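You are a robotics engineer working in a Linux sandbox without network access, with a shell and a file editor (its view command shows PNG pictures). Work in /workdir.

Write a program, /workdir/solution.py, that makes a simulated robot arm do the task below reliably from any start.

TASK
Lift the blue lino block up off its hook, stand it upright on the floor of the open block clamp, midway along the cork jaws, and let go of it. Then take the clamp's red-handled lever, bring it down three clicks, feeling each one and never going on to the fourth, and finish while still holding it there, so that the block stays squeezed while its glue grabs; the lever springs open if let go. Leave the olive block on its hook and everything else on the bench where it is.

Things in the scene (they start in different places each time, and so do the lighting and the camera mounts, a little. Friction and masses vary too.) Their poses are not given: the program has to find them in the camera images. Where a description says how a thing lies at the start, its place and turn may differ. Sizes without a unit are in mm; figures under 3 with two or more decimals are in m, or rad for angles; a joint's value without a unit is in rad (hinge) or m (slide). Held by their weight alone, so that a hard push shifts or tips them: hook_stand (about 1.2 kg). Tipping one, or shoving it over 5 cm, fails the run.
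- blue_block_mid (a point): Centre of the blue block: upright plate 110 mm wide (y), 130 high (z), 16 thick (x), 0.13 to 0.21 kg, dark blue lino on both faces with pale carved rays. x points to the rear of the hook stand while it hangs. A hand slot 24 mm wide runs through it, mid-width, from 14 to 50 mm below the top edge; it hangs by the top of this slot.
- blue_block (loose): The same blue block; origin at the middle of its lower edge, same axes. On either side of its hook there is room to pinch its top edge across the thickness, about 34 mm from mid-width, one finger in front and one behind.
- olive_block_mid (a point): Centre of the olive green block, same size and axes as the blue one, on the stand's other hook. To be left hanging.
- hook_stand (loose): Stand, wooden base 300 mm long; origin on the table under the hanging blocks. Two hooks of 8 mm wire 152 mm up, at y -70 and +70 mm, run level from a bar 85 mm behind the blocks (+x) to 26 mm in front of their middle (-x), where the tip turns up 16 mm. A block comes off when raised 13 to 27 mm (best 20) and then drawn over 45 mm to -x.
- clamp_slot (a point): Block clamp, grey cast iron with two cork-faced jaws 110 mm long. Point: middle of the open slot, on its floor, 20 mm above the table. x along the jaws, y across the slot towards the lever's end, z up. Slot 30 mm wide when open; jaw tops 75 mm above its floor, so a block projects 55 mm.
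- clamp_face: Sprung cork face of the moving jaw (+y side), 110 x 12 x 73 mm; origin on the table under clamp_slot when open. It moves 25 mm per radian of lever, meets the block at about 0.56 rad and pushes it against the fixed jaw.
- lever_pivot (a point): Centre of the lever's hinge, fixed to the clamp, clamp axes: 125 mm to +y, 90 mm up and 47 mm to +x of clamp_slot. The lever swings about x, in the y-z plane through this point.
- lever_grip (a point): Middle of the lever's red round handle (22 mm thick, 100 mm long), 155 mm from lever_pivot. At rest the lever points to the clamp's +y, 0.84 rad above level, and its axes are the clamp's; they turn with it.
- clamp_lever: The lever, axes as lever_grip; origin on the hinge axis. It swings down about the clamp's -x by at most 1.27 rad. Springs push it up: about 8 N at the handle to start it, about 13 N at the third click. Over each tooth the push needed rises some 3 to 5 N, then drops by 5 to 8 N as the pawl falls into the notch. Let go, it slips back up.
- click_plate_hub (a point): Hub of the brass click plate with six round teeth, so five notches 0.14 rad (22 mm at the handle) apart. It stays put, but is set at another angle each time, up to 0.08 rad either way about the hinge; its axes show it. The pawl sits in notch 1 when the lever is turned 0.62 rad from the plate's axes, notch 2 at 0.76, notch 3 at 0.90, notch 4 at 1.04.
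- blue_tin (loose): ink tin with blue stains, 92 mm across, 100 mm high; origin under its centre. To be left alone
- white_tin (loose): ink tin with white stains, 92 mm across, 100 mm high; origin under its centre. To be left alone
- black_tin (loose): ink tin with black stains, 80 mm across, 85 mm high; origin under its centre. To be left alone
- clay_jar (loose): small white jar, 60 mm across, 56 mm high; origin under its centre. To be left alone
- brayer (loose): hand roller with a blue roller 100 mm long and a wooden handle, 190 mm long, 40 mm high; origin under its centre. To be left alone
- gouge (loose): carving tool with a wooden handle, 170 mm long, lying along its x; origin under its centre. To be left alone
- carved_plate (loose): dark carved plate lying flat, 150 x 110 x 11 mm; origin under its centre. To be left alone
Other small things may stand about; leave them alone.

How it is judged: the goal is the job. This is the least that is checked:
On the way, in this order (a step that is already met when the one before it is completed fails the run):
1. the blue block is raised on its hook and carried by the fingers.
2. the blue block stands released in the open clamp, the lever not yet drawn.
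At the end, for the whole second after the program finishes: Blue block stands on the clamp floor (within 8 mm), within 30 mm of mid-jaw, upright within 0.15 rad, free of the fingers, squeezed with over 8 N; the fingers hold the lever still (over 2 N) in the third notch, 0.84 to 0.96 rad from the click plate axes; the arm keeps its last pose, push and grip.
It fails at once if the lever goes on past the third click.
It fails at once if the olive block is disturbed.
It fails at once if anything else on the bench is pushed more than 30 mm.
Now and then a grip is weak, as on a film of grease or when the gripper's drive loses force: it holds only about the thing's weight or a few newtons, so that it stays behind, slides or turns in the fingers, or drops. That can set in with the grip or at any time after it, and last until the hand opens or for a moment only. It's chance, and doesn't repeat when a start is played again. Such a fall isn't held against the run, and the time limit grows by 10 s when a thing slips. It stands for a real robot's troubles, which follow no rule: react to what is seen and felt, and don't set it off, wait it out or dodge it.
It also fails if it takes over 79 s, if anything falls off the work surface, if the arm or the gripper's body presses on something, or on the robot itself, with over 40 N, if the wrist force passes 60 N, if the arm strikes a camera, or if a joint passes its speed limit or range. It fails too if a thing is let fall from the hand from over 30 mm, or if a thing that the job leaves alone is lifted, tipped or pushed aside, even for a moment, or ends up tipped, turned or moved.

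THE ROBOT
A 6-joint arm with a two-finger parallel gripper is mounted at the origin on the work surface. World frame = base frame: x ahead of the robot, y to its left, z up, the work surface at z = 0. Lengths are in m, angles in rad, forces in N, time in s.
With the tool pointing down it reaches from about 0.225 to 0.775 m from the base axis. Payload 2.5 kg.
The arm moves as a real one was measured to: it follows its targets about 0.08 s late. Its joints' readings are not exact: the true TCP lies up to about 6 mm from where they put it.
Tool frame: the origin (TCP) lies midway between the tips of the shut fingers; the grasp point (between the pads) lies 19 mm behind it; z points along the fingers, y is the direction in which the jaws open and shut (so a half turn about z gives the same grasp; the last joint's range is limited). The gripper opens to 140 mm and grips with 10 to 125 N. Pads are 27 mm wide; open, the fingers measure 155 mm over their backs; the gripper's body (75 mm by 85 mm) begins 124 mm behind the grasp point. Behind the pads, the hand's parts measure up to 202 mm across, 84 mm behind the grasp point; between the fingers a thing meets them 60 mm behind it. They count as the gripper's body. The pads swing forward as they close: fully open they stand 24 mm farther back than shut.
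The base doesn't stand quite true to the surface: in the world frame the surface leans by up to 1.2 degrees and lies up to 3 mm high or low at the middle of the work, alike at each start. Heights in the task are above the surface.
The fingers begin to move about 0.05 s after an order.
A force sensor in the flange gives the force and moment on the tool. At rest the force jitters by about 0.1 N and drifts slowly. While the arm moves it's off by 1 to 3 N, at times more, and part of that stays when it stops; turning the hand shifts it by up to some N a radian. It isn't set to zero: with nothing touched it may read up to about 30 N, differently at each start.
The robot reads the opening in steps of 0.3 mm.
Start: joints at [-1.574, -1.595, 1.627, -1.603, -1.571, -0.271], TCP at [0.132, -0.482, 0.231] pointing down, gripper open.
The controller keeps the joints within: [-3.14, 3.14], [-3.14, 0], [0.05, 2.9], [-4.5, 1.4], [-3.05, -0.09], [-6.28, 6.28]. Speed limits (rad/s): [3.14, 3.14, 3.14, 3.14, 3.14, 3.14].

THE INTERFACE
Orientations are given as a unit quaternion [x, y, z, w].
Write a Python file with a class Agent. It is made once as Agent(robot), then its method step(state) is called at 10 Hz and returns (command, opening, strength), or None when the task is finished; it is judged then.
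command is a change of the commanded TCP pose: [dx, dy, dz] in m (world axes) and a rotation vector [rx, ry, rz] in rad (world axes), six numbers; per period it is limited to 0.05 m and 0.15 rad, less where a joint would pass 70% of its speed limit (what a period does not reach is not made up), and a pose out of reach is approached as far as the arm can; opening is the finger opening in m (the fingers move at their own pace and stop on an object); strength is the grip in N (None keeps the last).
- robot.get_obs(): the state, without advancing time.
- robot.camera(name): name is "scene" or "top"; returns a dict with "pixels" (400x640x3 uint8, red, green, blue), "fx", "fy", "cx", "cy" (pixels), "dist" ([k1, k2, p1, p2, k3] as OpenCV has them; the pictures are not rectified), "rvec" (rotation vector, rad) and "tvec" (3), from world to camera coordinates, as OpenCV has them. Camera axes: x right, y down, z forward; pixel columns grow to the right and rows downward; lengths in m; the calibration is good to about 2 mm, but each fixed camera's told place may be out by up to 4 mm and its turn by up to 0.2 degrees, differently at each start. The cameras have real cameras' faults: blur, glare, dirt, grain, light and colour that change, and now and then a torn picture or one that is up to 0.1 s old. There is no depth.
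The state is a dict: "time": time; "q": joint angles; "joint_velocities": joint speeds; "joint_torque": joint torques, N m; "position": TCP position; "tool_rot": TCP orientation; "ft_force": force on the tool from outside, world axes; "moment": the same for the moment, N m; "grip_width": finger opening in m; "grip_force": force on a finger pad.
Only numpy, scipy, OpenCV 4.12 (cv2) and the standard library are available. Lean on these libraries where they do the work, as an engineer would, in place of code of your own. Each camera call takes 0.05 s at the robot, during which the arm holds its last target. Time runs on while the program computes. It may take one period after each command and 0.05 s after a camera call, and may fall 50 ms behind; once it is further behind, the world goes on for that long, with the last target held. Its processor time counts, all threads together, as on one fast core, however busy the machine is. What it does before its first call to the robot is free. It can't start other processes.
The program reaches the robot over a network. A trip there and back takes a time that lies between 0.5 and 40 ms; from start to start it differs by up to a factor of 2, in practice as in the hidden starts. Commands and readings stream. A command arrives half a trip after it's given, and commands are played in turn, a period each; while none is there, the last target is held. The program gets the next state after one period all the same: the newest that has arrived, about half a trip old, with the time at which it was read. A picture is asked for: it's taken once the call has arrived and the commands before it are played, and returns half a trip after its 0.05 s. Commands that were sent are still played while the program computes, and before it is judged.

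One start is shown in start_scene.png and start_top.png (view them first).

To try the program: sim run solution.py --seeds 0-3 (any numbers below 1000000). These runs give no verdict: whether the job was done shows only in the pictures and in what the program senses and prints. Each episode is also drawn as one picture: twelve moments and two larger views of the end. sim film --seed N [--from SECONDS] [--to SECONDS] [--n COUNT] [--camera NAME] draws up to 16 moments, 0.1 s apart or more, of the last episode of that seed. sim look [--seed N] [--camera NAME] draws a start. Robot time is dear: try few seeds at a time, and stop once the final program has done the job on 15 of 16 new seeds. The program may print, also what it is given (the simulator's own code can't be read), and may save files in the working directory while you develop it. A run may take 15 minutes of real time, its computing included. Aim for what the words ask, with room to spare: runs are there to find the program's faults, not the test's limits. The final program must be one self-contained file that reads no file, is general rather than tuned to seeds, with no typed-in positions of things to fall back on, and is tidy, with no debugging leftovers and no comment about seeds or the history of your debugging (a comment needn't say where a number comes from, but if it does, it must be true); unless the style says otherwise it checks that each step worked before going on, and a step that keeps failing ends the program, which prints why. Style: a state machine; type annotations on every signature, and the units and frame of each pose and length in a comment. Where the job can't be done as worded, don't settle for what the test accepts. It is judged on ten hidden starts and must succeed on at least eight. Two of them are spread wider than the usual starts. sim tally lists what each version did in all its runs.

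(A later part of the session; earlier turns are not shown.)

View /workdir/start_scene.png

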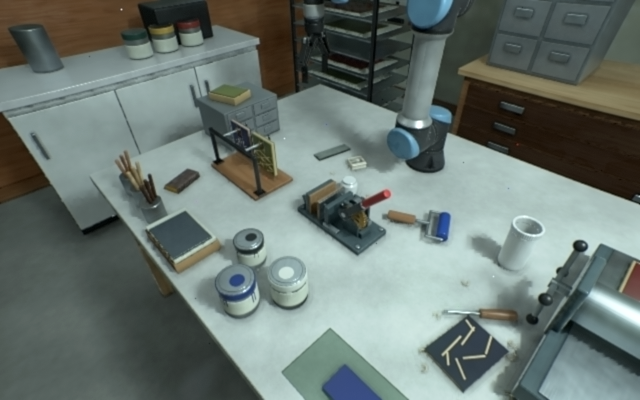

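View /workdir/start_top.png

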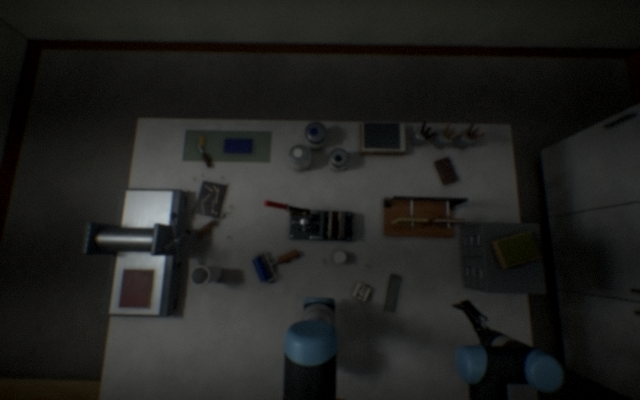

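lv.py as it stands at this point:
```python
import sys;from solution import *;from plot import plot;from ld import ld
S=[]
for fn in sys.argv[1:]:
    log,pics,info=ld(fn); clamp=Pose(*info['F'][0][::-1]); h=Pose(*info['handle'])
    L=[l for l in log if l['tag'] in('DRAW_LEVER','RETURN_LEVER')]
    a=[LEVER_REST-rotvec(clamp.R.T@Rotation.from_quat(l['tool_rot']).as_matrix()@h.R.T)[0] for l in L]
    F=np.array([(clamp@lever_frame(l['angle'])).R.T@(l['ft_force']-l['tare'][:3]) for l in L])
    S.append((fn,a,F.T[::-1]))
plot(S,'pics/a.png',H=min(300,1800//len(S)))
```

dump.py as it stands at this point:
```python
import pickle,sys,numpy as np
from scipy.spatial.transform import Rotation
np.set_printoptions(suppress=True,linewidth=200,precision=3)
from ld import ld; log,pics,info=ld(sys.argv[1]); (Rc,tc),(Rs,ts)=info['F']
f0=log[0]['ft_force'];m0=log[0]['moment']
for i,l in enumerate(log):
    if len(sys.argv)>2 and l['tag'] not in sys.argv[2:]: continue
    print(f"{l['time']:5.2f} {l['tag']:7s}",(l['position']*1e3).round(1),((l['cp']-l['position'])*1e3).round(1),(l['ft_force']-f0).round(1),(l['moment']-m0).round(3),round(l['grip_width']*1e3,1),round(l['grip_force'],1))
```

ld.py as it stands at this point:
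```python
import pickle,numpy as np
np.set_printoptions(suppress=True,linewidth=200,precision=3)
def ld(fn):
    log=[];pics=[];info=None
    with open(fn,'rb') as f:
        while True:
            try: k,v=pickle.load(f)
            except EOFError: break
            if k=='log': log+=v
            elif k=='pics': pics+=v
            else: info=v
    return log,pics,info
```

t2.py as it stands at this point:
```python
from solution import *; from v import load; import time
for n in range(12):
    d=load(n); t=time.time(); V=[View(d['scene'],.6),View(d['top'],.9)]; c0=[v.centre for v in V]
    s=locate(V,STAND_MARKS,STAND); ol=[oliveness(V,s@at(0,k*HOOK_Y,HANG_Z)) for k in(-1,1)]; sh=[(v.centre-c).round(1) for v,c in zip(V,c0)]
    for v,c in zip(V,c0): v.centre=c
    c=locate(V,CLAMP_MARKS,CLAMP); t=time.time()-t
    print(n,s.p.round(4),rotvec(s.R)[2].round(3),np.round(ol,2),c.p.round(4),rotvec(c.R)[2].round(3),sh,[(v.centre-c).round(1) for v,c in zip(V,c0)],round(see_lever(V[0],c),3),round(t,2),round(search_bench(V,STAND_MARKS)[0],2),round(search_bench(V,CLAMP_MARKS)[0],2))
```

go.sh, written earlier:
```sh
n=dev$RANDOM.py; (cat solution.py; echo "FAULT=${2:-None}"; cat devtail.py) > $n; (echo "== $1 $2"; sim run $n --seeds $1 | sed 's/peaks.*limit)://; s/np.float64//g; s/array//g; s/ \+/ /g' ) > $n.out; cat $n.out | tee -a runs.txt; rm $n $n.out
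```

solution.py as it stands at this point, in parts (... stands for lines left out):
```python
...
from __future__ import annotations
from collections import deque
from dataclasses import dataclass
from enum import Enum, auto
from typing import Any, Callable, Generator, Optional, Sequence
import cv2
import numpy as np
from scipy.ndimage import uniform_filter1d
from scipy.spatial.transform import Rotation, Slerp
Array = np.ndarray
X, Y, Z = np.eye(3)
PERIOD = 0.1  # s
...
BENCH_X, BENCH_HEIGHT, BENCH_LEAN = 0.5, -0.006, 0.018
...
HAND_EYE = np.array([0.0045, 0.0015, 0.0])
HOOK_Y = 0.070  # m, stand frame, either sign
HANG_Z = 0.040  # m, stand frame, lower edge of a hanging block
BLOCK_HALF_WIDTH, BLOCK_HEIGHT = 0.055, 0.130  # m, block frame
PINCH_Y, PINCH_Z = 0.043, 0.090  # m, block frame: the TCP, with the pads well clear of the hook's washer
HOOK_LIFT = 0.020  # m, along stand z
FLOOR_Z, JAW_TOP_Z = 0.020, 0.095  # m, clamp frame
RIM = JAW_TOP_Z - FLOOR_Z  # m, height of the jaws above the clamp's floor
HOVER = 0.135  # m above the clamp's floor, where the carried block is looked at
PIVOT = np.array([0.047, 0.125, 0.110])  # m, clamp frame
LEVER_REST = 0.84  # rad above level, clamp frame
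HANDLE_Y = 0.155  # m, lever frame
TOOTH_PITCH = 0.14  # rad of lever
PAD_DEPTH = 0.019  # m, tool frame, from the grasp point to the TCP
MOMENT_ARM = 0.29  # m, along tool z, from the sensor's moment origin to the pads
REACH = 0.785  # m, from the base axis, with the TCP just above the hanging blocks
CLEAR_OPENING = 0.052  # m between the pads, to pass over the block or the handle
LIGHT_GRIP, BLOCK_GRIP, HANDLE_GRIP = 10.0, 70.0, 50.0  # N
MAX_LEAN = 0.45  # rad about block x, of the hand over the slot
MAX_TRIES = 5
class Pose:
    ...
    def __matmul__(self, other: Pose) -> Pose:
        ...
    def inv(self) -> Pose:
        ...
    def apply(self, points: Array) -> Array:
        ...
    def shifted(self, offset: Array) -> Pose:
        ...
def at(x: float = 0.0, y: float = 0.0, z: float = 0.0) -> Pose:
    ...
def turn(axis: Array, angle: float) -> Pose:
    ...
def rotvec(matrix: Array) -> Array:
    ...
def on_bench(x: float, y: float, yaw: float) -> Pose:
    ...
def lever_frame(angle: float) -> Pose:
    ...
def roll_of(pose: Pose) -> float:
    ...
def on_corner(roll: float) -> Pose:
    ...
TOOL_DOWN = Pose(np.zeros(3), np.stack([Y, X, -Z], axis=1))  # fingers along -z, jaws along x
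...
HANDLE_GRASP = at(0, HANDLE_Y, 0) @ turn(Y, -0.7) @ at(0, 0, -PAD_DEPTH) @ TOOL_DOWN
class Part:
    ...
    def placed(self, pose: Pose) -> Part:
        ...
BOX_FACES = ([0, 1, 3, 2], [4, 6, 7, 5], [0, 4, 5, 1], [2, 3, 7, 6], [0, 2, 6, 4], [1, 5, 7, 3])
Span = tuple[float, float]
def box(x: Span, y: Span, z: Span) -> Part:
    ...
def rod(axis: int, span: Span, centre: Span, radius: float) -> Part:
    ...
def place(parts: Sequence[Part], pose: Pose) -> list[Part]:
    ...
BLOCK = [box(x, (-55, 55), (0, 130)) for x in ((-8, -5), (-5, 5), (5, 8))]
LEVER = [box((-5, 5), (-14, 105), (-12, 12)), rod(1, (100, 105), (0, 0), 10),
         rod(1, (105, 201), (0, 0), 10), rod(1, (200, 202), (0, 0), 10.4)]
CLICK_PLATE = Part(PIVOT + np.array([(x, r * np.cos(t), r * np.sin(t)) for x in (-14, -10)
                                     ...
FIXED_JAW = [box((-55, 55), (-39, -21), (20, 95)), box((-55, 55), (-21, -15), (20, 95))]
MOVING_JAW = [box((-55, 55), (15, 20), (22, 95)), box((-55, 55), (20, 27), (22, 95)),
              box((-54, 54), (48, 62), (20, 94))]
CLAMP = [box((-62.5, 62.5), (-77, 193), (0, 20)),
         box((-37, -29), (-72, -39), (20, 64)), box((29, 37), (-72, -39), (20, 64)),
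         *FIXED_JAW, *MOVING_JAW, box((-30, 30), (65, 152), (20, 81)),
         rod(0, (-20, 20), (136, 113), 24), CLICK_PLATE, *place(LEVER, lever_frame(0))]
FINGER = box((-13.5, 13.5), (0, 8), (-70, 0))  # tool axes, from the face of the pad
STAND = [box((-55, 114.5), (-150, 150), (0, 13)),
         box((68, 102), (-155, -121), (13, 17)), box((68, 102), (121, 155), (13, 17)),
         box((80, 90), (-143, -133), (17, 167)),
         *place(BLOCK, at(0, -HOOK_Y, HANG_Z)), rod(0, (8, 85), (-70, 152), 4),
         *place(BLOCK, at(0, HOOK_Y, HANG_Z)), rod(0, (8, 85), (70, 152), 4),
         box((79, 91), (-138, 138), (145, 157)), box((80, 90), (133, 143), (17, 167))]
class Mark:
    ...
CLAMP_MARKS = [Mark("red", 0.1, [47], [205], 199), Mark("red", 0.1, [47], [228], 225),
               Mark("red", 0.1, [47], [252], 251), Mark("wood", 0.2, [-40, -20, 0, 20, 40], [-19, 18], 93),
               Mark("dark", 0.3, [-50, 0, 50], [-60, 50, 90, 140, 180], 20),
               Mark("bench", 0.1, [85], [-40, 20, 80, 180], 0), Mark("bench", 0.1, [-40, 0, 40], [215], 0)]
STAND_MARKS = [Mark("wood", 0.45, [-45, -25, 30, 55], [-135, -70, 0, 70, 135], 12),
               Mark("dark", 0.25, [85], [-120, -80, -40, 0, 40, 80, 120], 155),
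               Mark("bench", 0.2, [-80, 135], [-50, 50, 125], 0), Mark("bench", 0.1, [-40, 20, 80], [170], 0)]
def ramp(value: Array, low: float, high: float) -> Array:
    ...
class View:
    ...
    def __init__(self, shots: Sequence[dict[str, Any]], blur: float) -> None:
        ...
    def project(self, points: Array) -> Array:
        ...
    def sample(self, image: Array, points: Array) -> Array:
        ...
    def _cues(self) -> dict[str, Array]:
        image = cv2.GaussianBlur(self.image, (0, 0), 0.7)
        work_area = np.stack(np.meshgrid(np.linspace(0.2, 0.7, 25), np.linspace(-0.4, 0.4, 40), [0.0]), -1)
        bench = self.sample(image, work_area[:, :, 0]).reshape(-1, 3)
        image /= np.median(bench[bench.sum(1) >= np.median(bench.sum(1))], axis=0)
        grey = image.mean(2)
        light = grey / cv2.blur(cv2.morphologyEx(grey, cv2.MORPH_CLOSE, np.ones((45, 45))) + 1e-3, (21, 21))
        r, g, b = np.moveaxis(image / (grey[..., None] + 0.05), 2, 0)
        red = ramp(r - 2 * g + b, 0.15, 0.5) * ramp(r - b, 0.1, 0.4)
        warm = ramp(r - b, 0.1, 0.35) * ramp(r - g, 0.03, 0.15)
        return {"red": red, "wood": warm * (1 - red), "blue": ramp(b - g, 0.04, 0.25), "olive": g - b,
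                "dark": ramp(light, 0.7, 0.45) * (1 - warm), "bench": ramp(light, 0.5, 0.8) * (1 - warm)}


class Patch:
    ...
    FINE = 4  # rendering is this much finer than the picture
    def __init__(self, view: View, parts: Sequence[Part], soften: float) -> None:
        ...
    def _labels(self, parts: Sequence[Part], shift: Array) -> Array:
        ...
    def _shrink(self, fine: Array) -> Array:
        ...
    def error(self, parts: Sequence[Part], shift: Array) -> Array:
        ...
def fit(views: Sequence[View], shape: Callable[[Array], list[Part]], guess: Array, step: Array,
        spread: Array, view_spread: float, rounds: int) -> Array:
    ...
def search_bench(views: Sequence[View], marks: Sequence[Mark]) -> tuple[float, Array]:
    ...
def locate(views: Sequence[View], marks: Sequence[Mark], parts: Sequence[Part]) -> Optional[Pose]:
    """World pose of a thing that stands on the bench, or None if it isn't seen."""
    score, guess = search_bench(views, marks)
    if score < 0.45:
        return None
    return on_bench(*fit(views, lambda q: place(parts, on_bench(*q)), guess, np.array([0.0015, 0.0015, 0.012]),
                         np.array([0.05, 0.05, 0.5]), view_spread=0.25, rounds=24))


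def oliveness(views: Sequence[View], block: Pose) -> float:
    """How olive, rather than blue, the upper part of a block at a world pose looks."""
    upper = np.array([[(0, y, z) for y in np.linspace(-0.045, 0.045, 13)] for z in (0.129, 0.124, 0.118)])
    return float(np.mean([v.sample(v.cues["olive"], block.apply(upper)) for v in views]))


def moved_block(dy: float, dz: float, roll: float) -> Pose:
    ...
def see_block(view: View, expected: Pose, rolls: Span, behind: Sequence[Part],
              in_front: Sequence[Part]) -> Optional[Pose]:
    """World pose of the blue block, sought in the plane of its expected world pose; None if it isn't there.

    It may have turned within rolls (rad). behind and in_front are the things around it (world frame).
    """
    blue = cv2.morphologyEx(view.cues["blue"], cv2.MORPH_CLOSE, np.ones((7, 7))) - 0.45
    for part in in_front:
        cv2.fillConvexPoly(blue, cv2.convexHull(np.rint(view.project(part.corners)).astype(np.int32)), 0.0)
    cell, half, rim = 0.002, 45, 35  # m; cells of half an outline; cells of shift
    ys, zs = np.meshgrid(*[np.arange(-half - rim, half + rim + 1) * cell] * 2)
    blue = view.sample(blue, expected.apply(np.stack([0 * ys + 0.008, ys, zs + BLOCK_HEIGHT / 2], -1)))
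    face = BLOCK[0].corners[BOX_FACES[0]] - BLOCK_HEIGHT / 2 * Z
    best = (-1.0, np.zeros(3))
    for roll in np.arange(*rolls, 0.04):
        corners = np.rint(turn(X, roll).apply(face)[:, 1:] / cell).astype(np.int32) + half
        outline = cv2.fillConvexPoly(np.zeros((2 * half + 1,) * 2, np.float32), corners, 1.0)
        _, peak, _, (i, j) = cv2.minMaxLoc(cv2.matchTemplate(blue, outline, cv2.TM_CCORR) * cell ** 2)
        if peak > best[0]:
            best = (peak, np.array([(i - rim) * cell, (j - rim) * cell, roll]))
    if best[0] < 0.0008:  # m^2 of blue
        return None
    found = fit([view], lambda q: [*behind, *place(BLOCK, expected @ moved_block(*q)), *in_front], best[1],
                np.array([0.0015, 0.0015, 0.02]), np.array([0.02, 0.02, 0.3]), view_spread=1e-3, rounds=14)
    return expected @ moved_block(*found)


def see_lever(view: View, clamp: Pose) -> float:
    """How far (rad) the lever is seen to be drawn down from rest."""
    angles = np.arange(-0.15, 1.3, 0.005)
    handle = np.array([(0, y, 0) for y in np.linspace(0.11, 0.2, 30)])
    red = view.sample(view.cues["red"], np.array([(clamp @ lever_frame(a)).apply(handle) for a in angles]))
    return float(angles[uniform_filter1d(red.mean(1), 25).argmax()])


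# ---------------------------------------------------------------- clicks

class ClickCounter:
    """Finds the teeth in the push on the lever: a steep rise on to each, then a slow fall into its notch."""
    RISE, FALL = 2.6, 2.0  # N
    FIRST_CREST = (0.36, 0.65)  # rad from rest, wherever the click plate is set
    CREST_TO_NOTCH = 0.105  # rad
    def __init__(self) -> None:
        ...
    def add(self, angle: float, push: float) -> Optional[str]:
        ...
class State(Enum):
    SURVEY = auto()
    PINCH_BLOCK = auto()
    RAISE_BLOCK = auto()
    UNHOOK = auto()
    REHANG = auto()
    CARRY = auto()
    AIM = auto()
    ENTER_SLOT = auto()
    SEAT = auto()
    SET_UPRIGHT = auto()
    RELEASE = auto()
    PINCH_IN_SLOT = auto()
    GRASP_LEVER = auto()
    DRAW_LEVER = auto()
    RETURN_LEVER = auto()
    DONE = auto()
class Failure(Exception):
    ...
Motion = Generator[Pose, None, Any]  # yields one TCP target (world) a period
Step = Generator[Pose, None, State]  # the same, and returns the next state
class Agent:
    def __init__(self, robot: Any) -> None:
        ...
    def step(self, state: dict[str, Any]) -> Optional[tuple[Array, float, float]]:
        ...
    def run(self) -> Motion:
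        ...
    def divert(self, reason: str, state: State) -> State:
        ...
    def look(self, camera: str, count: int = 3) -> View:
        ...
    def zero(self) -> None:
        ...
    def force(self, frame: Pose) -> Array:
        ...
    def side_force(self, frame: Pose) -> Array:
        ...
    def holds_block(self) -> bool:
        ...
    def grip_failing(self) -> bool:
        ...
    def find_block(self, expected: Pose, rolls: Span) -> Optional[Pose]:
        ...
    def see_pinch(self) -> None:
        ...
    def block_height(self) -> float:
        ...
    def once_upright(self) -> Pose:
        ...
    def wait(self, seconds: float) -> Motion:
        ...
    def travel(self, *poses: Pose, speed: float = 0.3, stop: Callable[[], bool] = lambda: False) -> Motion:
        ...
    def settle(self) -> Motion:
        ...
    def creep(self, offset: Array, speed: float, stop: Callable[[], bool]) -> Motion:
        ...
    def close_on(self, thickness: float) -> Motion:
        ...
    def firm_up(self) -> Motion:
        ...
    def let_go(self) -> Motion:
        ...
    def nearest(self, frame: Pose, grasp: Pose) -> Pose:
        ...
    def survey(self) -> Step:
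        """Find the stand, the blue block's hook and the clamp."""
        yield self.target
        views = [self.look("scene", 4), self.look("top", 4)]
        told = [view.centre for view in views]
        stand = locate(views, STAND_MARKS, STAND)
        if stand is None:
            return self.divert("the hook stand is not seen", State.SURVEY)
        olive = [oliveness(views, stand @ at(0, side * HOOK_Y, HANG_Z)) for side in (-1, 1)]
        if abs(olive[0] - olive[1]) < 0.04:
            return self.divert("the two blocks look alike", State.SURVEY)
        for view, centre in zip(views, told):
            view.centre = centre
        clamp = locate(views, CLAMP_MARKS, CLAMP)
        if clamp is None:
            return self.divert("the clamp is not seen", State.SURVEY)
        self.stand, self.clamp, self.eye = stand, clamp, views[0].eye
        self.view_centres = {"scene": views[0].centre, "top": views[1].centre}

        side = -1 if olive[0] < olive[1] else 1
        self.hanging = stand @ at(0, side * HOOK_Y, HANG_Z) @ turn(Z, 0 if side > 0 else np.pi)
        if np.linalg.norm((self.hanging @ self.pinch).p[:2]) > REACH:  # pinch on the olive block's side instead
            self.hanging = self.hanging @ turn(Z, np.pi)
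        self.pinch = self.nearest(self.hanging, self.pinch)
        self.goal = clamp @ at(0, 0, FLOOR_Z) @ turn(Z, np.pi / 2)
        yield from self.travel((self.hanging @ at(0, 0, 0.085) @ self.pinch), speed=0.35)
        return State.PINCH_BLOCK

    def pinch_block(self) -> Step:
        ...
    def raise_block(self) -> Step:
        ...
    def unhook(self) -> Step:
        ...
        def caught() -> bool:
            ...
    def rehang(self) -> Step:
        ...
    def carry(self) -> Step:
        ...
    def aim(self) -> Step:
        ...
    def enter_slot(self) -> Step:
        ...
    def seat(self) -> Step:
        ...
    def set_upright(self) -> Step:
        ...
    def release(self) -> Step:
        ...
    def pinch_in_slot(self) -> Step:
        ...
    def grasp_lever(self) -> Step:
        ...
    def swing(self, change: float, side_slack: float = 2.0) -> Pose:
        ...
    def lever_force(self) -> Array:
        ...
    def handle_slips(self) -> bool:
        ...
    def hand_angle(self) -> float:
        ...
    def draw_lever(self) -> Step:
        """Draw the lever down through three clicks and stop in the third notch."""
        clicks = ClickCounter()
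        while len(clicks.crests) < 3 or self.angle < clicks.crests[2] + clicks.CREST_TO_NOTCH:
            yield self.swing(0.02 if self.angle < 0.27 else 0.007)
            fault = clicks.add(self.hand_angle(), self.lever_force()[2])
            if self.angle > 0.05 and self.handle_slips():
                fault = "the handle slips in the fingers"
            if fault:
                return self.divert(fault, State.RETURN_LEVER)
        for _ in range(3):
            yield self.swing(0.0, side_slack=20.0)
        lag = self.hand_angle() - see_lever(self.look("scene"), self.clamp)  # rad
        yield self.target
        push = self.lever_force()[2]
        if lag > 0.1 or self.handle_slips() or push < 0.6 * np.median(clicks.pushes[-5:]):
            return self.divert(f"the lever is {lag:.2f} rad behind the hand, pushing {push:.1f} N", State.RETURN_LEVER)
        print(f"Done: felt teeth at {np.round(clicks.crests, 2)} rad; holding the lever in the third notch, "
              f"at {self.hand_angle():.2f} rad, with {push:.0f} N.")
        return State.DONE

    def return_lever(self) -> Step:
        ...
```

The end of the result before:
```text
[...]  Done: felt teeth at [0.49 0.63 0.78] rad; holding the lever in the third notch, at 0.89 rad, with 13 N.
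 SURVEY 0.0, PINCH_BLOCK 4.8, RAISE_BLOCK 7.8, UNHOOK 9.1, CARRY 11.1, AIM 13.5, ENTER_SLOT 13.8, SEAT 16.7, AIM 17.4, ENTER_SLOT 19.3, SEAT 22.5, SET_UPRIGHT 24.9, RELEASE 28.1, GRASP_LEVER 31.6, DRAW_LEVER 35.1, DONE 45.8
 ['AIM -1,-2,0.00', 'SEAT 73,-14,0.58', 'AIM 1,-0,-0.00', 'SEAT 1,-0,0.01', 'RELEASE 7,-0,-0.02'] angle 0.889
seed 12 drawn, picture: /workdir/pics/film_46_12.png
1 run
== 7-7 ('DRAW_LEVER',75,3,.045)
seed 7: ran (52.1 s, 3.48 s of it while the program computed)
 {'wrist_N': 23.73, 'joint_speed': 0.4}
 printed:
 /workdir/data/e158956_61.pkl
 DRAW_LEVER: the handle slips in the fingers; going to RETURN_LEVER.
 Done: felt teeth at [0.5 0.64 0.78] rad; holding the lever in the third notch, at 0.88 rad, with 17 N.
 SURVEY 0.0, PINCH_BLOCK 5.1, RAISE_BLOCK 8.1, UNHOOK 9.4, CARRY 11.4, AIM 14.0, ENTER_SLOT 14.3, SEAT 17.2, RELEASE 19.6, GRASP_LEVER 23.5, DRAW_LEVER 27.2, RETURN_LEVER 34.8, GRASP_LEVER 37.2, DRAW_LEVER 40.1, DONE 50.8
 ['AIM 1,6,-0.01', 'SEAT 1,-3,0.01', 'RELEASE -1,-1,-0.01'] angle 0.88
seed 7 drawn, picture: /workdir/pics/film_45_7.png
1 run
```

```bash
cd /workdir; md5sum solution.py; sim run solution.py --seeds 1000-1007 | sed 's/peaks.*limit)://' | tee val1.txt
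```

```text
a3c4c21d437182b8cdfb749e831bd6b4  solution.py
seed 1000: ran (38.69 s, 3.57 s of it while the program computed)
   {'wrist_N': 25.39, 'joint_speed': 0.42}
  printed:
    Done: felt teeth at [0.45 0.59 0.73] rad; holding the lever in the third notch, at 0.83 rad, with 18 N.
seed 1001: ran (37.66 s, 3.29 s of it while the program computed)
   {'wrist_N': 26.57, 'joint_speed': 0.37}
  printed:
    Done: felt teeth at [0.44 0.58 0.72] rad; holding the lever in the third notch, at 0.83 rad, with 16 N.
seed 1002: ran (42.03 s, 3.21 s of it while the program computed)
   {'wrist_N': 23.52, 'joint_speed': 0.49}
  printed:
    RAISE_BLOCK: the block stayed behind (2.3 N, 0.016 N m); going to REHANG.
    SEAT: the block is felt in the fingers but not seen; going by touch.
    Done: felt teeth at [0.42 0.55 0.69] rad; holding the lever in the third notch, at 0.80 rad, with 15 N.
seed 1003: ran (37.95 s, 3.38 s of it while the program computed)
   {'wrist_N': 23.93, 'joint_speed': 0.43}
  printed:
    Done: felt teeth at [0.43 0.57 0.71] rad; holding the lever in the third notch, at 0.82 rad, with 15 N.
seed 1004: ran (39.69 s, 3.29 s of it while the program computed)
   {'wrist_N': 22.94, 'joint_speed': 0.43}
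  printed:
    Done: felt teeth at [0.56 0.71 0.85] rad; holding the lever in the third notch, at 0.95 rad, with 17 N.
seed 1005: ran (39.13 s, 3.45 s of it while the program computed)
   {'wrist_N': 26.98, 'joint_speed': 0.45}
  printed:
    Done: felt teeth at [0.55 0.69 0.83] rad; holding the lever in the third notch, at 0.93 rad, with 18 N.
seed 1006: ran (37.48 s, 3.32 s of it while the program computed)
   {'wrist_N': 23.92, 'joint_speed': 0.38}
  printed:
    Done: felt teeth at [0.42 0.55 0.69] rad; holding the lever in the third notch, at 0.81 rad, with 14 N.
seed 1007: ran (39.52 s, 3.45 s of it while the program computed)
   {'wrist_N': 24.15, 'joint_speed': 0.39}
  printed:
    Done: felt teeth at [0.54 0.68 0.82] rad; holding the lever in the third notch, at 0.92 rad, with 16 N.
seed 1000 drawn, picture: /workdir/pics/film_54_1000.png
seed 1001 drawn, picture: /workdir/pics/film_54_1001.png
seed 1002 drawn, picture: /workdir/pics/film_54_1002.png
seed 1003 drawn, picture: /workdir/pics/film_54_1003.png
seed 1004 drawn, picture: /workdir/pics/film_54_1004.png
seed 1005 drawn, picture: /workdir/pics/film_54_1005.png
seed 1006 drawn, picture: /workdir/pics/film_54_1006.png
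seed 1007 drawn, picture: /workdir/pics/film_54_1007.png
8 run
```

```bash
cd /workdir; cat > e9.py <<'E'
exec(open('ed.py').read())
rep("CREST_TO_NOTCH = 0.105  # rad","CREST_TO_NOTCH = 0.125  # rad from the greatest push on a tooth to where the pawl meets the next one")
rep('''        while len(clicks.crests) < 3 or self.angle < clicks.crests[2] + clicks.CREST_TO_NOTCH:
            yield self.swing(0.02 if self.angle < 0.27 else 0.007)
''','''        notch = np.inf  # rad from rest, known once the third click is felt
        while self.angle < notch - 0.001:
            yield self.swing(min(0.02 if self.angle < 0.27 else 0.007, notch - self.angle))
''')
rep('''                return self.divert(fault, State.RETURN_LEVER)
''','''                return self.divert(fault, State.RETURN_LEVER)
            if len(clicks.crests) == 3:
                notch = clicks.crests[2] + clicks.CREST_TO_NOTCH
''')
open('solution.py','w').write(s)
E
python3 e9.py; bash go.sh 1002-1002; f=$(ls -t data/e*|head -1); python3 sb.py $f; python3 lv.py $f; python3 dump.py $f PINCH_BLOCK RAISE_BLOCK | tr -s ' ' | sed -n 16,46p
```

View /workdir/pics/b.png

View /workdir/pics/a.png

```text
== 1002-1002 
seed 1002: ran (37.39 s, 3.27 s of it while the program computed)
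 {'wrist_N': 21.39, 'joint_speed': 0.49}
 printed:
 /workdir/data/e160900_9.pkl
 SEAT: the block is felt in the fingers but not seen; going by touch.
 Done: felt teeth at [0.41 0.55 0.69] rad; holding the lever in the third notch, at 0.82 rad, with 15 N.
 SURVEY 0.0, PINCH_BLOCK 4.4, RAISE_BLOCK 7.5, UNHOOK 8.8, CARRY 10.8, AIM 13.6, ENTER_SLOT 13.9, SEAT 16.8, RELEASE 19.2, GRASP_LEVER 22.8, DRAW_LEVER 26.3, DONE 36.1
 ['AIM 5,1,0.01', 'SEAT None', 'RELEASE -1,1,-0.01'] angle 0.816
seed 1002 drawn, picture: /workdir/pics/film_55_1002.png
1 run
 6.00 PINCH_BLOCK [ 416.2 -393.3 125.5] [ 0. -0. 0.] [-0.3 -1. -0.4] [-0.045 -0.029 -0.005] 52.0 0.0
 6.10 PINCH_BLOCK [ 416.2 -393.3 125.5] [ 0. -0. 0.] [-0.3 -0.9 -0.4] [-0.043 -0.031 -0.012] 52.0 0.0
 6.20 PINCH_BLOCK [ 416.2 -393.3 125.5] [ 0. -0. -0.] [-0.1 -0.8 -0.1] [-0.035 -0.026 -0.009] 52.0 0.0
 6.30 PINCH_BLOCK [ 416.2 -393.3 125.6] [-0. -0. -0.] [-0.2 -0.6 -0.2] [-0.042 -0.03 -0.012] 52.0 0.0
 6.40 PINCH_BLOCK [ 416.2 -393.3 125.6] [-0. -0. -0.] [-0.2 -0.8 -0.5] [-0.041 -0.031 -0.014] 48.4 0.0
 6.50 PINCH_BLOCK [ 416.2 -393.3 125.5] [ 0. -0. 0.] [-0.3 -0.9 -0.6] [-0.045 -0.032 -0.008] 43.4 0.0
 6.60 PINCH_BLOCK [ 416.2 -393.3 125.5] [ 0. -0. -0.] [-0.5 -0.6 -0.2] [-0.038 -0.028 -0.007] 38.4 0.0
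 6.70 PINCH_BLOCK [ 416.2 -393.3 125.5] [ 0. -0. 0.] [-0.4 -0.7 -0.2] [-0.045 -0.026 -0.01 ] 33.6 0.0
 6.80 PINCH_BLOCK [ 416.2 -393.3 125.5] [ 0. -0. 0.] [-0.2 -0.8 -0.2] [-0.041 -0.032 -0.007] 28.6 0.0
 6.90 PINCH_BLOCK [ 416.2 -393.3 125.5] [ 0. -0. -0.] [-0.4 -0.8 -0.1] [-0.043 -0.029 -0.01 ] 23.6 0.0
 7.00 PINCH_BLOCK [ 416.2 -393.3 125.6] [ 0. 0. -0.] [-0.6 -0.9 0. ] [-0.046 -0.049 -0.007] 18.6 0.0
 7.10 PINCH_BLOCK [ 416.3 -393.3 125.6] [-0.1 0. -0. ] [-5.7 -1.9 1.7] [-0.17 1.874 0.22 ] 15.8 10.8
 7.20 PINCH_BLOCK [ 416.2 -393.3 125.6] [-0.3 0.1 -0. ] [-0.2 -1.4 0.1] [-0.053 -0.152 -0.029] 15.8 11.2
 7.30 PINCH_BLOCK [ 416.1 -393.3 125.7] [-0.2 0.1 -0.2] [ 0.2 -0.7 1.1] [ 0.027 -0.235 -0.041] 14.5 71.6
 7.40 PINCH_BLOCK [ 416. -393.3 125.7] [-0.1 0.1 -0.2] [ 0.1 -1.1 1.2] [ 0.025 -0.252 -0.046] 14.5 71.6
 7.50 PINCH_BLOCK [ 416. -393.3 125.7] [-0.1 0.1 -0.2] [ 0.2 -1.1 0.9] [ 0.019 -0.259 -0.04 ] 14.5 71.6
 7.60 RAISE_BLOCK [ 415.9 -393.2 125.9] [ 0. -0. 2.1] [-0.6 -0.8 -2.3] [-0.13 -0.029 -0.013] 14.5 71.3
 7.70 RAISE_BLOCK [ 415.9 -393.1 127.9] [ 0.1 -0.1 2.7] [-0.5 -0.5 -2.8] [-0.109 -0.015 -0.001] 14.5 71.2
 7.80 RAISE_BLOCK [ 415.9 -393.2 130.4] [ 0.1 -0.1 2.6] [-0.7 -0.6 -1.6] [-0.114 -0.02 -0.012] 14.5 71.2
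 7.90 RAISE_BLOCK [ 416. -393.2 132.9] [ 0.1 -0.1 2.7] [-0.9 -1.1 -1.5] [-0.114 -0.014 -0.009] 14.5 71.2
 8.00 RAISE_BLOCK [ 416. -393.2 135.4] [ 0.1 -0.1 2.6] [-0.4 -1.2 -1.8] [-0.11 -0.016 -0.006] 14.5 71.2
 8.10 RAISE_BLOCK [ 416.1 -393.2 137.9] [ 0.1 -0.1 2.6] [-0.5 -0.6 -2.2] [-0.107 -0.022 -0.003] 14.5 71.2
 8.20 RAISE_BLOCK [ 416.1 -393.2 140.4] [ 0.1 -0.1 2.6] [-0.3 -1. -2.1] [-0.109 -0.022 -0.009] 14.5 71.2
 8.30 RAISE_BLOCK [ 416.1 -393.2 142.9] [ 0.1 -0.1 2.7] [-0.7 -0.9 -2.8] [-0.106 -0.02 -0.011] 14.5 71.2
 8.40 RAISE_BLOCK [ 416.2 -393.2 145.1] [ 0. -0. 0.5] [-1.7 -0.7 -2.1] [-0.109 -0.018 -0.018] 14.5 71.2
 8.50 RAISE_BLOCK [ 416.2 -393.2 145.4] [ 0. -0. 0.1] [-1.4 -0.9 -1.9] [-0.113 -0.021 -0.009] 14.5 71.2
 8.60 RAISE_BLOCK [ 416.2 -393.2 145.4] [ 0.1 -0.1 0.1] [-1.2 -0.8 -1.9] [-0.11 -0.017 -0.014] 14.5 71.2
 8.70 RAISE_BLOCK [ 416.2 -393.2 145.4] [ 0.1 -0.1 0.2] [-1.1 -1. -1.9] [-0.114 -0.027 -0.015] 14.5 71.2
 8.80 RAISE_BLOCK [ 416.2 -393.2 145.4] [ 0.1 -0.1 0.1] [-1.1 -1. -2.1] [-0.11 -0.014 -0.015] 14.5 71.2
```

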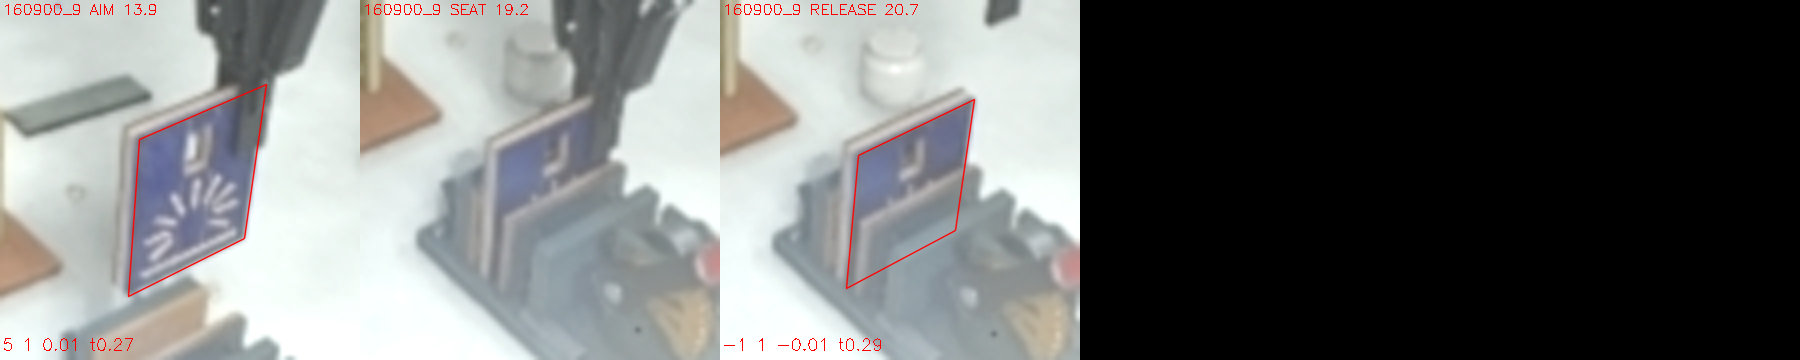

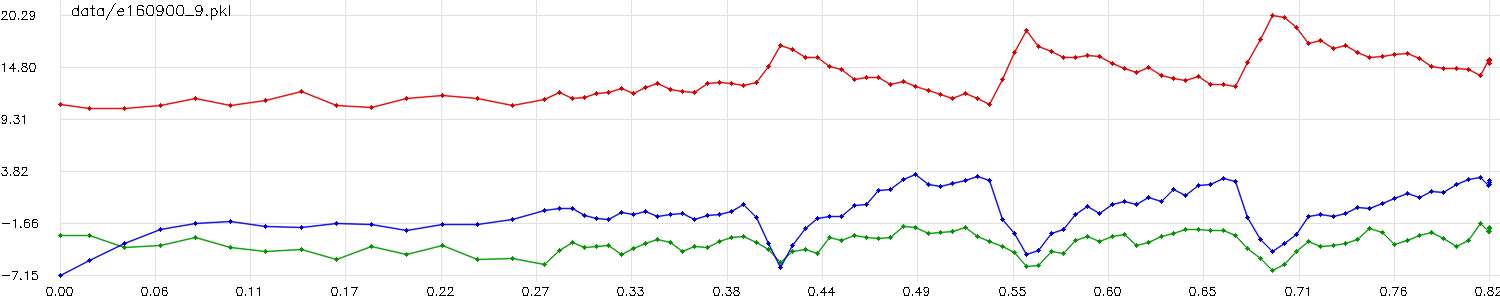

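```bash
cd /workdir; cat > t7.py <<'E'
from solution import *; from ld import ld; import glob,itertools
for fn in sorted(glob.glob('data/e15[3-9]*')+glob.glob('data/e16*')):
    log,pics,info=ld(fn); clamp=Pose(*info['F'][0][::-1]); h=Pose(*info['handle'])
    G=[list(g) for k,g in itertools.groupby(log,key=lambda l:l['tag']) if k=='DRAW_LEVER']
    if not G or G[-1][-1]['angle']<.78: continue
    L=G[-1]; a=np.array([LEVER_REST-rotvec(clamp.R.T@Rotation.from_quat(l['tool_rot']).as_matrix()@h.R.T)[0] for l in L])
    F=np.array([(clamp@lever_frame(l['angle'])).R.T@(l['ft_force']-l['tare'][:3]) for l in L]); o=[]
    for f in(F[:,2],F[:,2]*.765-F[:,0]*.644):
        st=np.array([f[i-1:i+1].mean()-f[(a[i]-a>.025)&(a[i]-a<.06)].mean() if a[i]>.36 else 0 for i in range(len(a))])
        c3=a[np.argmax(F[:,2]*(a>a[-1]-.16)*(a<a[-1]-.03))]; cs=[c3-.28,c3-.14,c3]
        near=np.any([(a>c-.04)&(a<c+.05) for c in cs],0)|(a>c3+.1)
        o.append((np.round([st[abs(a-c)<.03].max() for c in cs],1),st[~near].max().round(1)))
    f=F[:,2]; fall=[round(f[(a>c-.145)&(a<c-.10)].mean()-f[(a>c-.06)&(a<c-.03)].mean(),1) for c in cs]
    print(fn[5:],*o[0],'|',*o[1],'|',*fall,'min',f[a>.08].min().round(1),'side',F[a>.05,0].max().round(1))
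E
python3 t7.py
```

```text
e153067_17.pkl [3.3 7.9 7.3] 0.7 | [5.2 6.4 5. ] 0.8 | -0.9 1.6 4.4 min 7.9 side 7.4
e153667_71.pkl [5.6 7.4 7.6] 0.6 | [ 8.7 11.8 11.5] 0.4 | -0.4 3.6 4.4 min 9.1 side 3.8
e155433_10.pkl [6.1 7.4 7.6] 0.8 | [ 8.1 11.4 12. ] 0.9 | 0.1 3.8 3.4 min 10.7 side 4.4
e155433_25.pkl [5.3 7.2 7.3] 0.7 | [ 7.4 10.7 10.9] 0.6 | -0.1 3.8 3.5 min 10.4 side 3.5
e155434_7.pkl [4.9 7.3 6.6] 1.1 | [ 7.3 10.9 10.4] 1.6 | -0.5 3.3 3.0 min 9.7 side 3.9
e156125_15.pkl [5.1 7.4 7.3] 0.8 | [ 7.9 11.3 11.7] 0.7 | 0.1 3.7 3.3 min 9.5 side 4.6
e156125_60.pkl [5.9 7.  6.6] 0.5 | [ 7.9 10.8 10.4] 0.5 | 0.4 4.0 3.7 min 10.9 side 4.0
e156125_85.pkl [5.4 6.2 6.8] 1.1 | [ 7.7 10.5 10.4] 1.1 | -0.3 2.7 3.3 min 9.5 side 4.3
e156125_87.pkl [4.9 6.9 7.6] 0.7 | [ 7.  10.9 10.5] 0.7 | -0.3 3.6 3.6 min 9.4 side 3.5
e158955_15.pkl [4.7 6.7 7.3] 0.7 | [ 7.3 11.  10.7] 0.6 | -0.5 3.3 3.5 min 9.4 side 3.9
e158955_34.pkl [6.5 7.7 7.4] 0.2 | [ 8.4 11.7 11.1] 0.2 | -0.3 4.4 3.2 min 12.0 side 4.1
e158956_31.pkl [5.4 6.8 7.4] 0.9 | [ 7.4 10.3 10.7] 0.9 | -0.8 3.5 3.8 min 10.7 side 4.1
e158956_61.pkl [5.  7.1 7.5] 0.6 | [ 7.4 10.9 10.8] 0.6 | -0.2 3.3 3.3 min 11.7 side 4.2
e160900_9.pkl [4.  6.3 7. ] 0.1 | [6.  9.6 9.6] 0.3 | -0.9 3.8 3.2 min 10.5 side 3.5
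```

```bash
cd /workdir; cat > e10.py <<'E'
exec(open('ed.py').read())
rep("RISE, FALL = 2.6, 2.0","RISE, FALL = 2.2, 2.0")
rep('''"blue": ramp(b - g, 0.04, 0.25), "olive": g - b,''','''"blue": b - g,''')
rep('''def oliveness(views: Sequence[View], block: Pose) -> float:
    """How olive, rather than blue, the''','''def blueness(views: Sequence[View], block: Pose) -> float:
    """How blue, rather than olive, the''')
rep('v.cues["olive"]','v.cues["blue"]')
rep("olive = [oliveness(","blue = [blueness(")
rep("abs(olive[0] - olive[1])","abs(blue[0] - blue[1])")
rep("side = -1 if olive[0] < olive[1] else 1","side = -1 if blue[0] > blue[1] else 1")
between('    blue = cv2.morphologyEx(view.cues["blue"]',"    face = BLOCK[0]",'''    cell, half, rim = 0.002, 45, 35  # m; cells of half an outline; cells of shift
    ys, zs = np.meshgrid(*[np.arange(-half - rim, half + rim + 1) * cell] * 2)
    plane = expected.apply(np.stack([0 * ys + 0.008, ys, zs + BLOCK_HEIGHT / 2], -1))
    visible = np.ones_like(view.cues["blue"])
    for part in in_front:
        cv2.fillConvexPoly(visible, cv2.convexHull(np.rint(view.project(part.corners)).astype(np.int32)), 0.0)
    visible = view.sample(visible, plane)
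    blue = view.sample(cv2.morphologyEx(view.cues["blue"], cv2.MORPH_CLOSE, np.ones((7, 7))), plane)
    full = float(np.clip(np.percentile(blue * visible, 98), 0.11, 0.25))  # glare and dirt wash the colour out
    blue = (ramp(blue, 0.16 * full, full) - 0.45) * visible
''')
rep("if best[0] < 0.0008:","if best[0] < 0.0006:")
open('solution.py','w').write(s)
E
python3 e10.py; sed 's/^    if best\[0\] < 0.0006:/    print(round(best[0]*1e3,1),end=" ")\n&/' solution.py > soltmp.py; sed 's/from solution/from soltmp/' sb.py > sbt.py; python3 sbt.py data/e160900_9.pkl data/e1589* data/e149518* data/e149945_63* data/e156125_60*; echo; sed -i 's/oliveness/blueness/' t2.py; OMP_NUM_THREADS=1 python3 t2.py | cut -c1-60
```

View /workdir/pics/b.png

```text
2.8 1.3 1.7 6.4 4.1 5.9 4.4 3.3 5.8 2.7 3.3 6.0 3.1 3.5 6.0 2.2 3.3 5.6 2.4 3.6 5.9 5.9 2.4 3.6 6.5 4.1 2.5 6.3 3.4 3.3 
0 [ 0.6048 -0.3926 -0.0079] 0.077 [-0.19 -0.03] [ 0.4577  0.
1 [ 0.6041 -0.332  -0.0079] -0.278 [-0.04 -0.24] [ 0.5714  0
2 [ 0.4954 -0.4111 -0.0059] 0.03 [ 0.   -0.22] [ 0.4756  0.1
3 [ 0.5631 -0.3368 -0.0071] 0.17 [-0.01 -0.26] [ 0.5705  0.0
4 [ 0.5052 -0.3301 -0.0061] -0.377 [-0.22 -0.07] [ 0.4889  0
5 [ 0.5053 -0.2712 -0.0061] 0.095 [-0.23 -0.01] [ 0.4693 -0.
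6 [ 0.5411 -0.3542 -0.0067] -0.089 [-0.01 -0.25] [ 0.6004 -0
7 [ 0.5038 -0.2463 -0.0061] -0.469 [-0.21 -0.05] [ 0.5196  0
8 [ 0.4866 -0.4133 -0.0058] -0.023 [-0.04 -0.24] [ 0.5444 -0
9 [ 0.4093 -0.3729 -0.0044] -0.775 [-0.18 -0.05] [ 0.5418 -0
10 [ 0.4374 -0.3961 -0.0049] 0.07 [-0.17  0.02] [ 0.5022 -0.
11 [ 0.4693 -0.3903 -0.0054] -0.1 [-0.19 -0.03] [ 0.5787  0.
```

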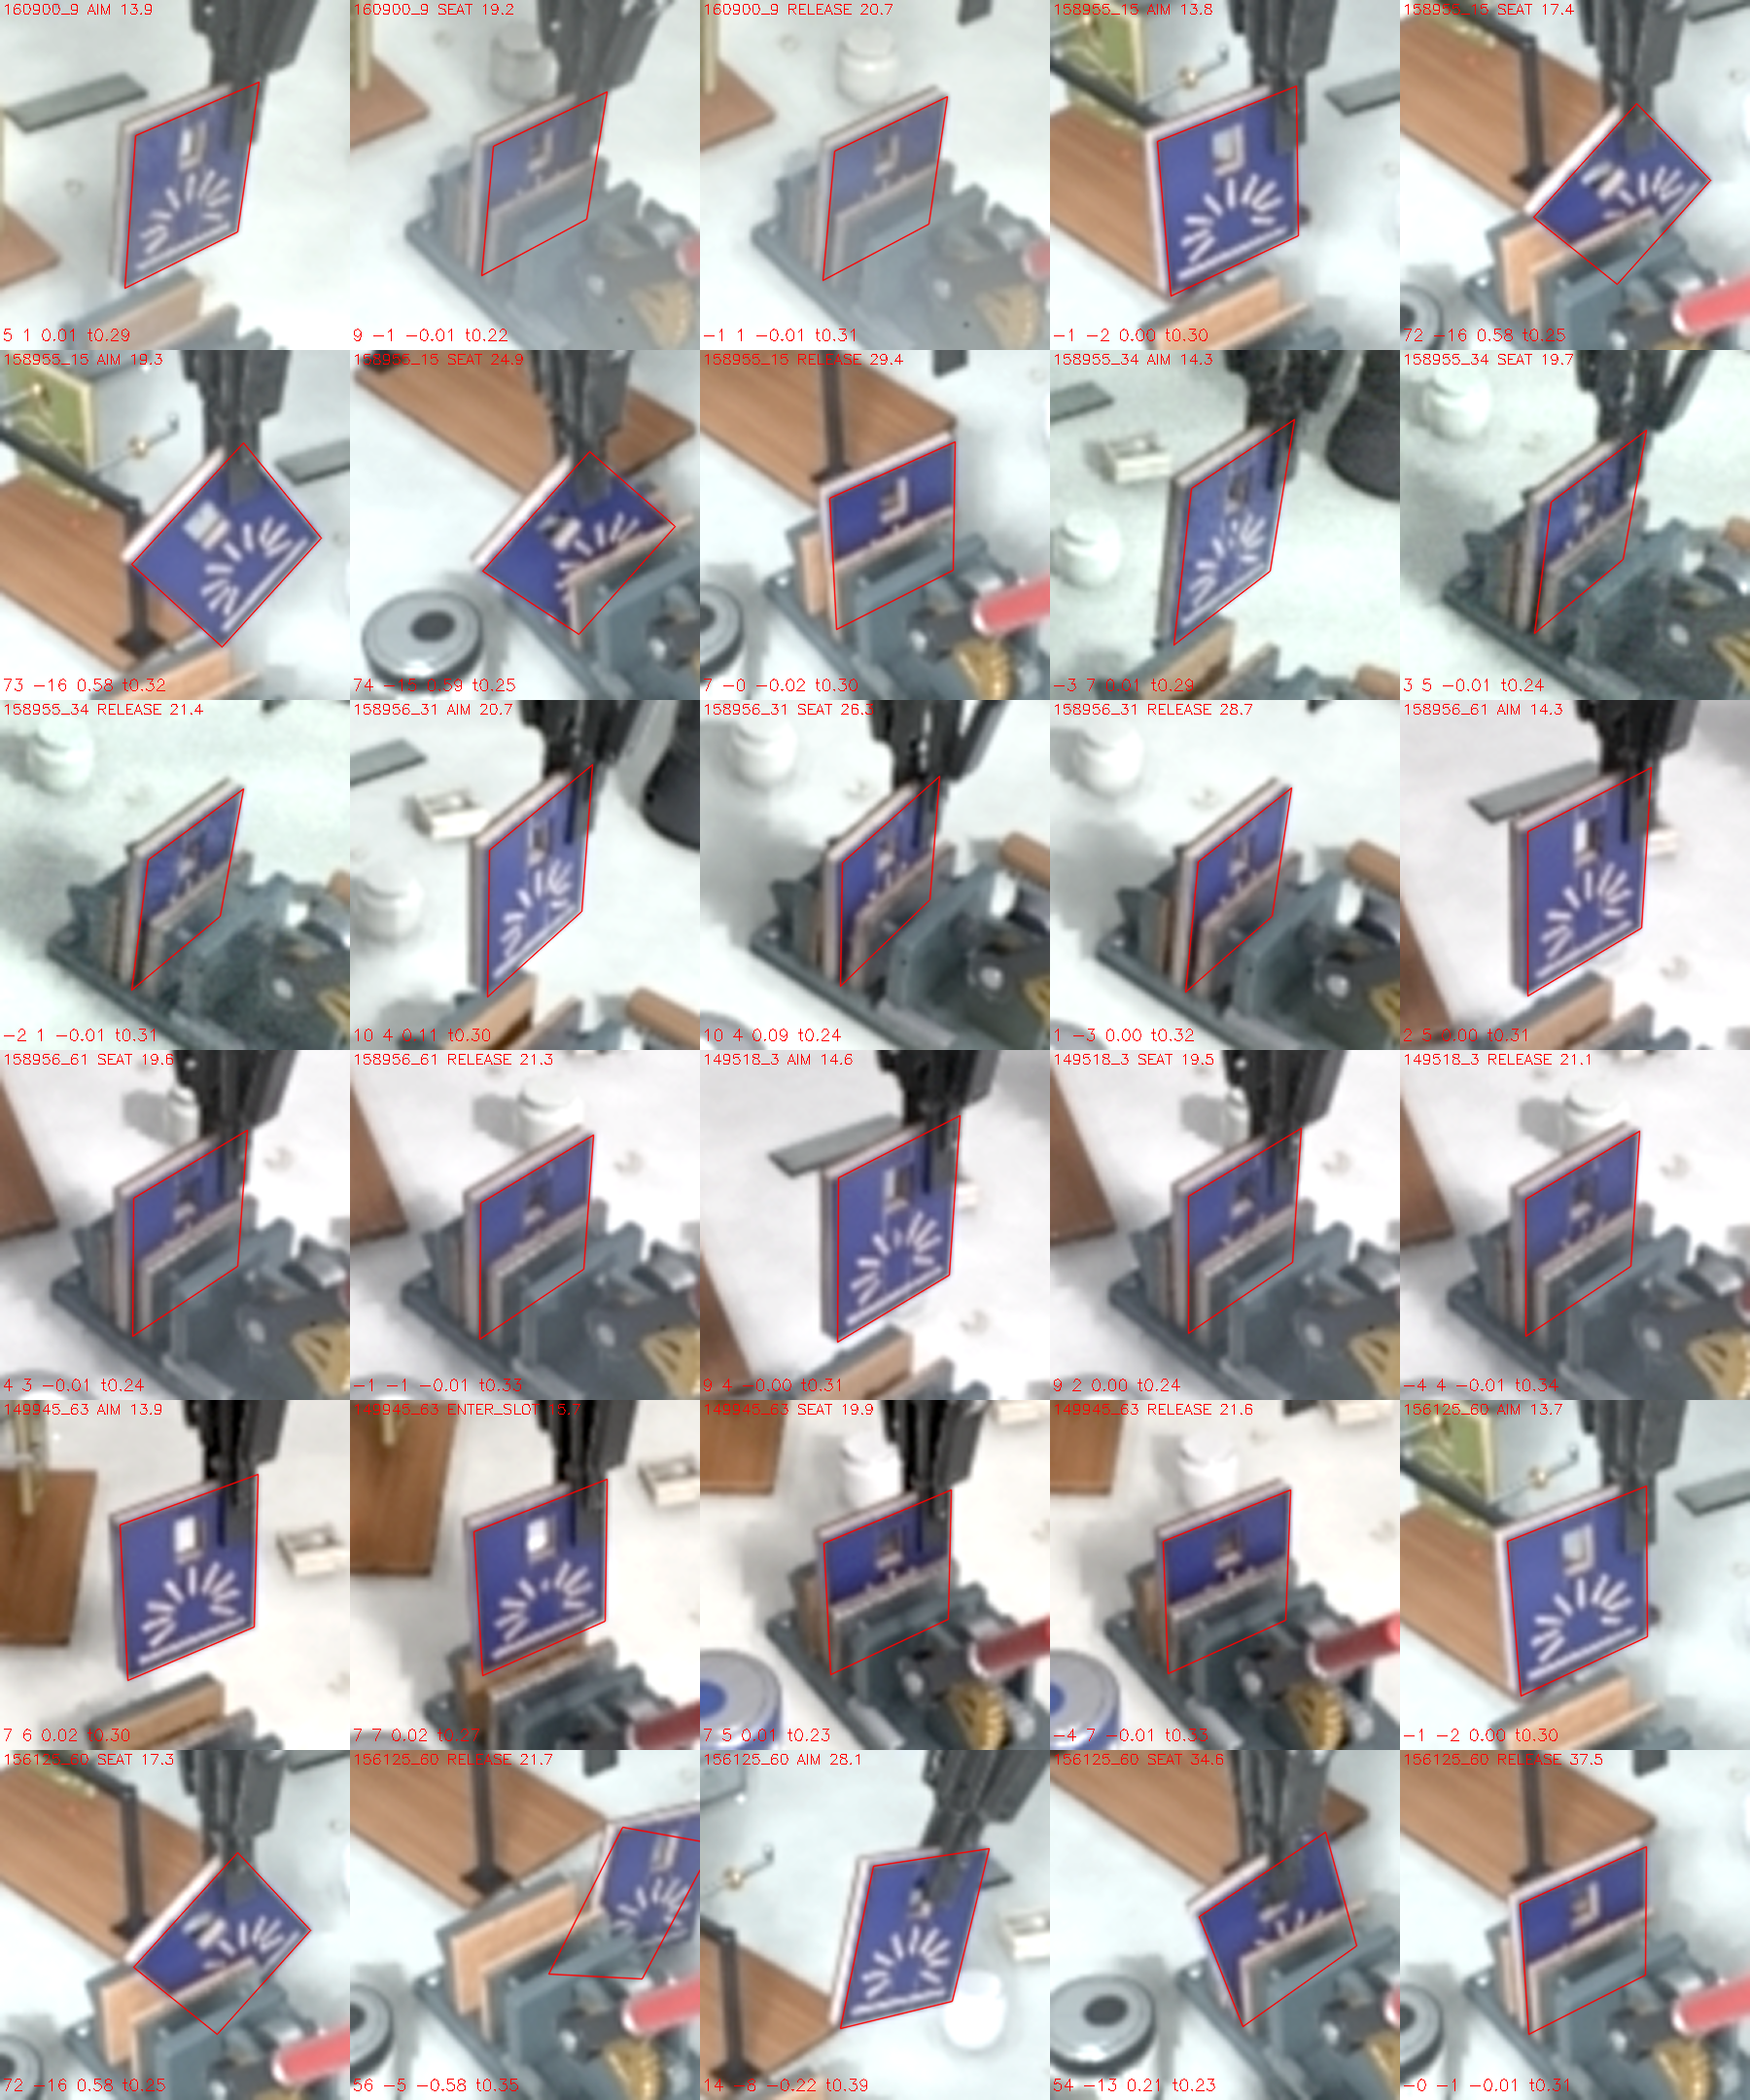

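```bash
cd /workdir; cat > e11.py <<'E'
exec(open('ed.py').read())
rep('''def see_lever(view: View, clamp: Pose) -> float:
    """How far (rad) the lever is seen to be drawn down from rest."""''','''def see_lever(view: View, clamp: Pose) -> Optional[float]:
    """How far (rad) the lever is seen to be drawn down from rest; None if its handle isn't seen."""''')
rep("    return float(angles[uniform_filter1d(red.mean(1), 25).argmax()])","    red = uniform_filter1d(red.mean(1), 25)\n    return float(angles[red.argmax()]) if red.max() > 0.2 else None")
rep('''        lag = self.hand_angle() - see_lever(self.look("scene"), self.clamp)  # rad
''','''        seen = see_lever(self.look("scene"), self.clamp)
        lag = 0.0 if seen is None else self.hand_angle() - seen  # rad
''')
rep("if score < 0.45:","if score < 0.38:")
open('solution.py','w').write(s)
E
python3 e11.py; cat > t8.py <<'E'
from solution import *; from ld import ld; import glob
for fn in sorted(glob.glob('data/e15[5-9]*')+glob.glob('data/e16*')):
    log,pics,info=ld(fn); clamp=Pose(*info['F'][0][::-1]); goal=Pose(*info['goal'])
    V=[View([p[3] for p in pics if p[0]=='SURVEY' and p[2]==c],.6) for c in('scene','top')]; sc=[round(search_bench(V,M)[0],2) for M in(STAND_MARKS,CLAMP_MARKS)]
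    V[0].centre=info['vc']['scene']; e=see_block(V[0],goal,(-.8,1.9),place(FIXED_JAW,clamp),place(MOVING_JAW,clamp))
    B=View([p[3] for p in pics if p[0]=='DRAW_LEVER'][-2:],.6); B.centre=info['vc']['scene']; a=see_lever(B,clamp)
    r=B.sample(B.cues['red'],np.array([(clamp@lever_frame(a)).apply([(0,y,0) for y in np.linspace(.11,.2,30)])])).mean()
    print(fn,sc,'empty:',e and (goal.inv()@e).p.round(3),'lever',round(a,3),round(log[-1]['angle'],3),r.round(2))
E
python3 t8.py
```

```text
data/e155433_10.pkl [0.83, 0.74] empty: None lever 0.865 0.882 0.66
data/e155433_25.pkl [0.82, 0.59] empty: None lever 0.905 0.917 0.79
data/e155434_7.pkl [0.81, 0.71] empty: [ 0.     0.029 -0.014] lever 0.915 0.931 0.84
data/e156125_15.pkl [0.83, 0.74] empty: None lever 0.895 0.931 0.71
data/e156125_60.pkl [0.81, 0.75] empty: None lever 0.83 0.882 0.79
data/e156125_85.pkl [0.88, 0.73] empty: None lever 0.925 0.945 0.7
data/e156125_87.pkl [0.8, 0.76] empty: None lever 0.84 0.861 0.76
data/e158955_15.pkl [0.81, 0.75] empty: None lever 0.835 0.889 0.8
data/e158955_34.pkl [0.82, 0.61] empty: None lever 0.8 0.819 0.68
data/e158956_31.pkl [0.89, 0.68] empty: None lever 0.93 0.945 0.77
data/e158956_61.pkl [0.83, 0.74] empty: None lever 0.865 0.882 0.66
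data/e160900_9.pkl [0.8, 0.62] empty: None lever 0.79 0.817 0.59
```

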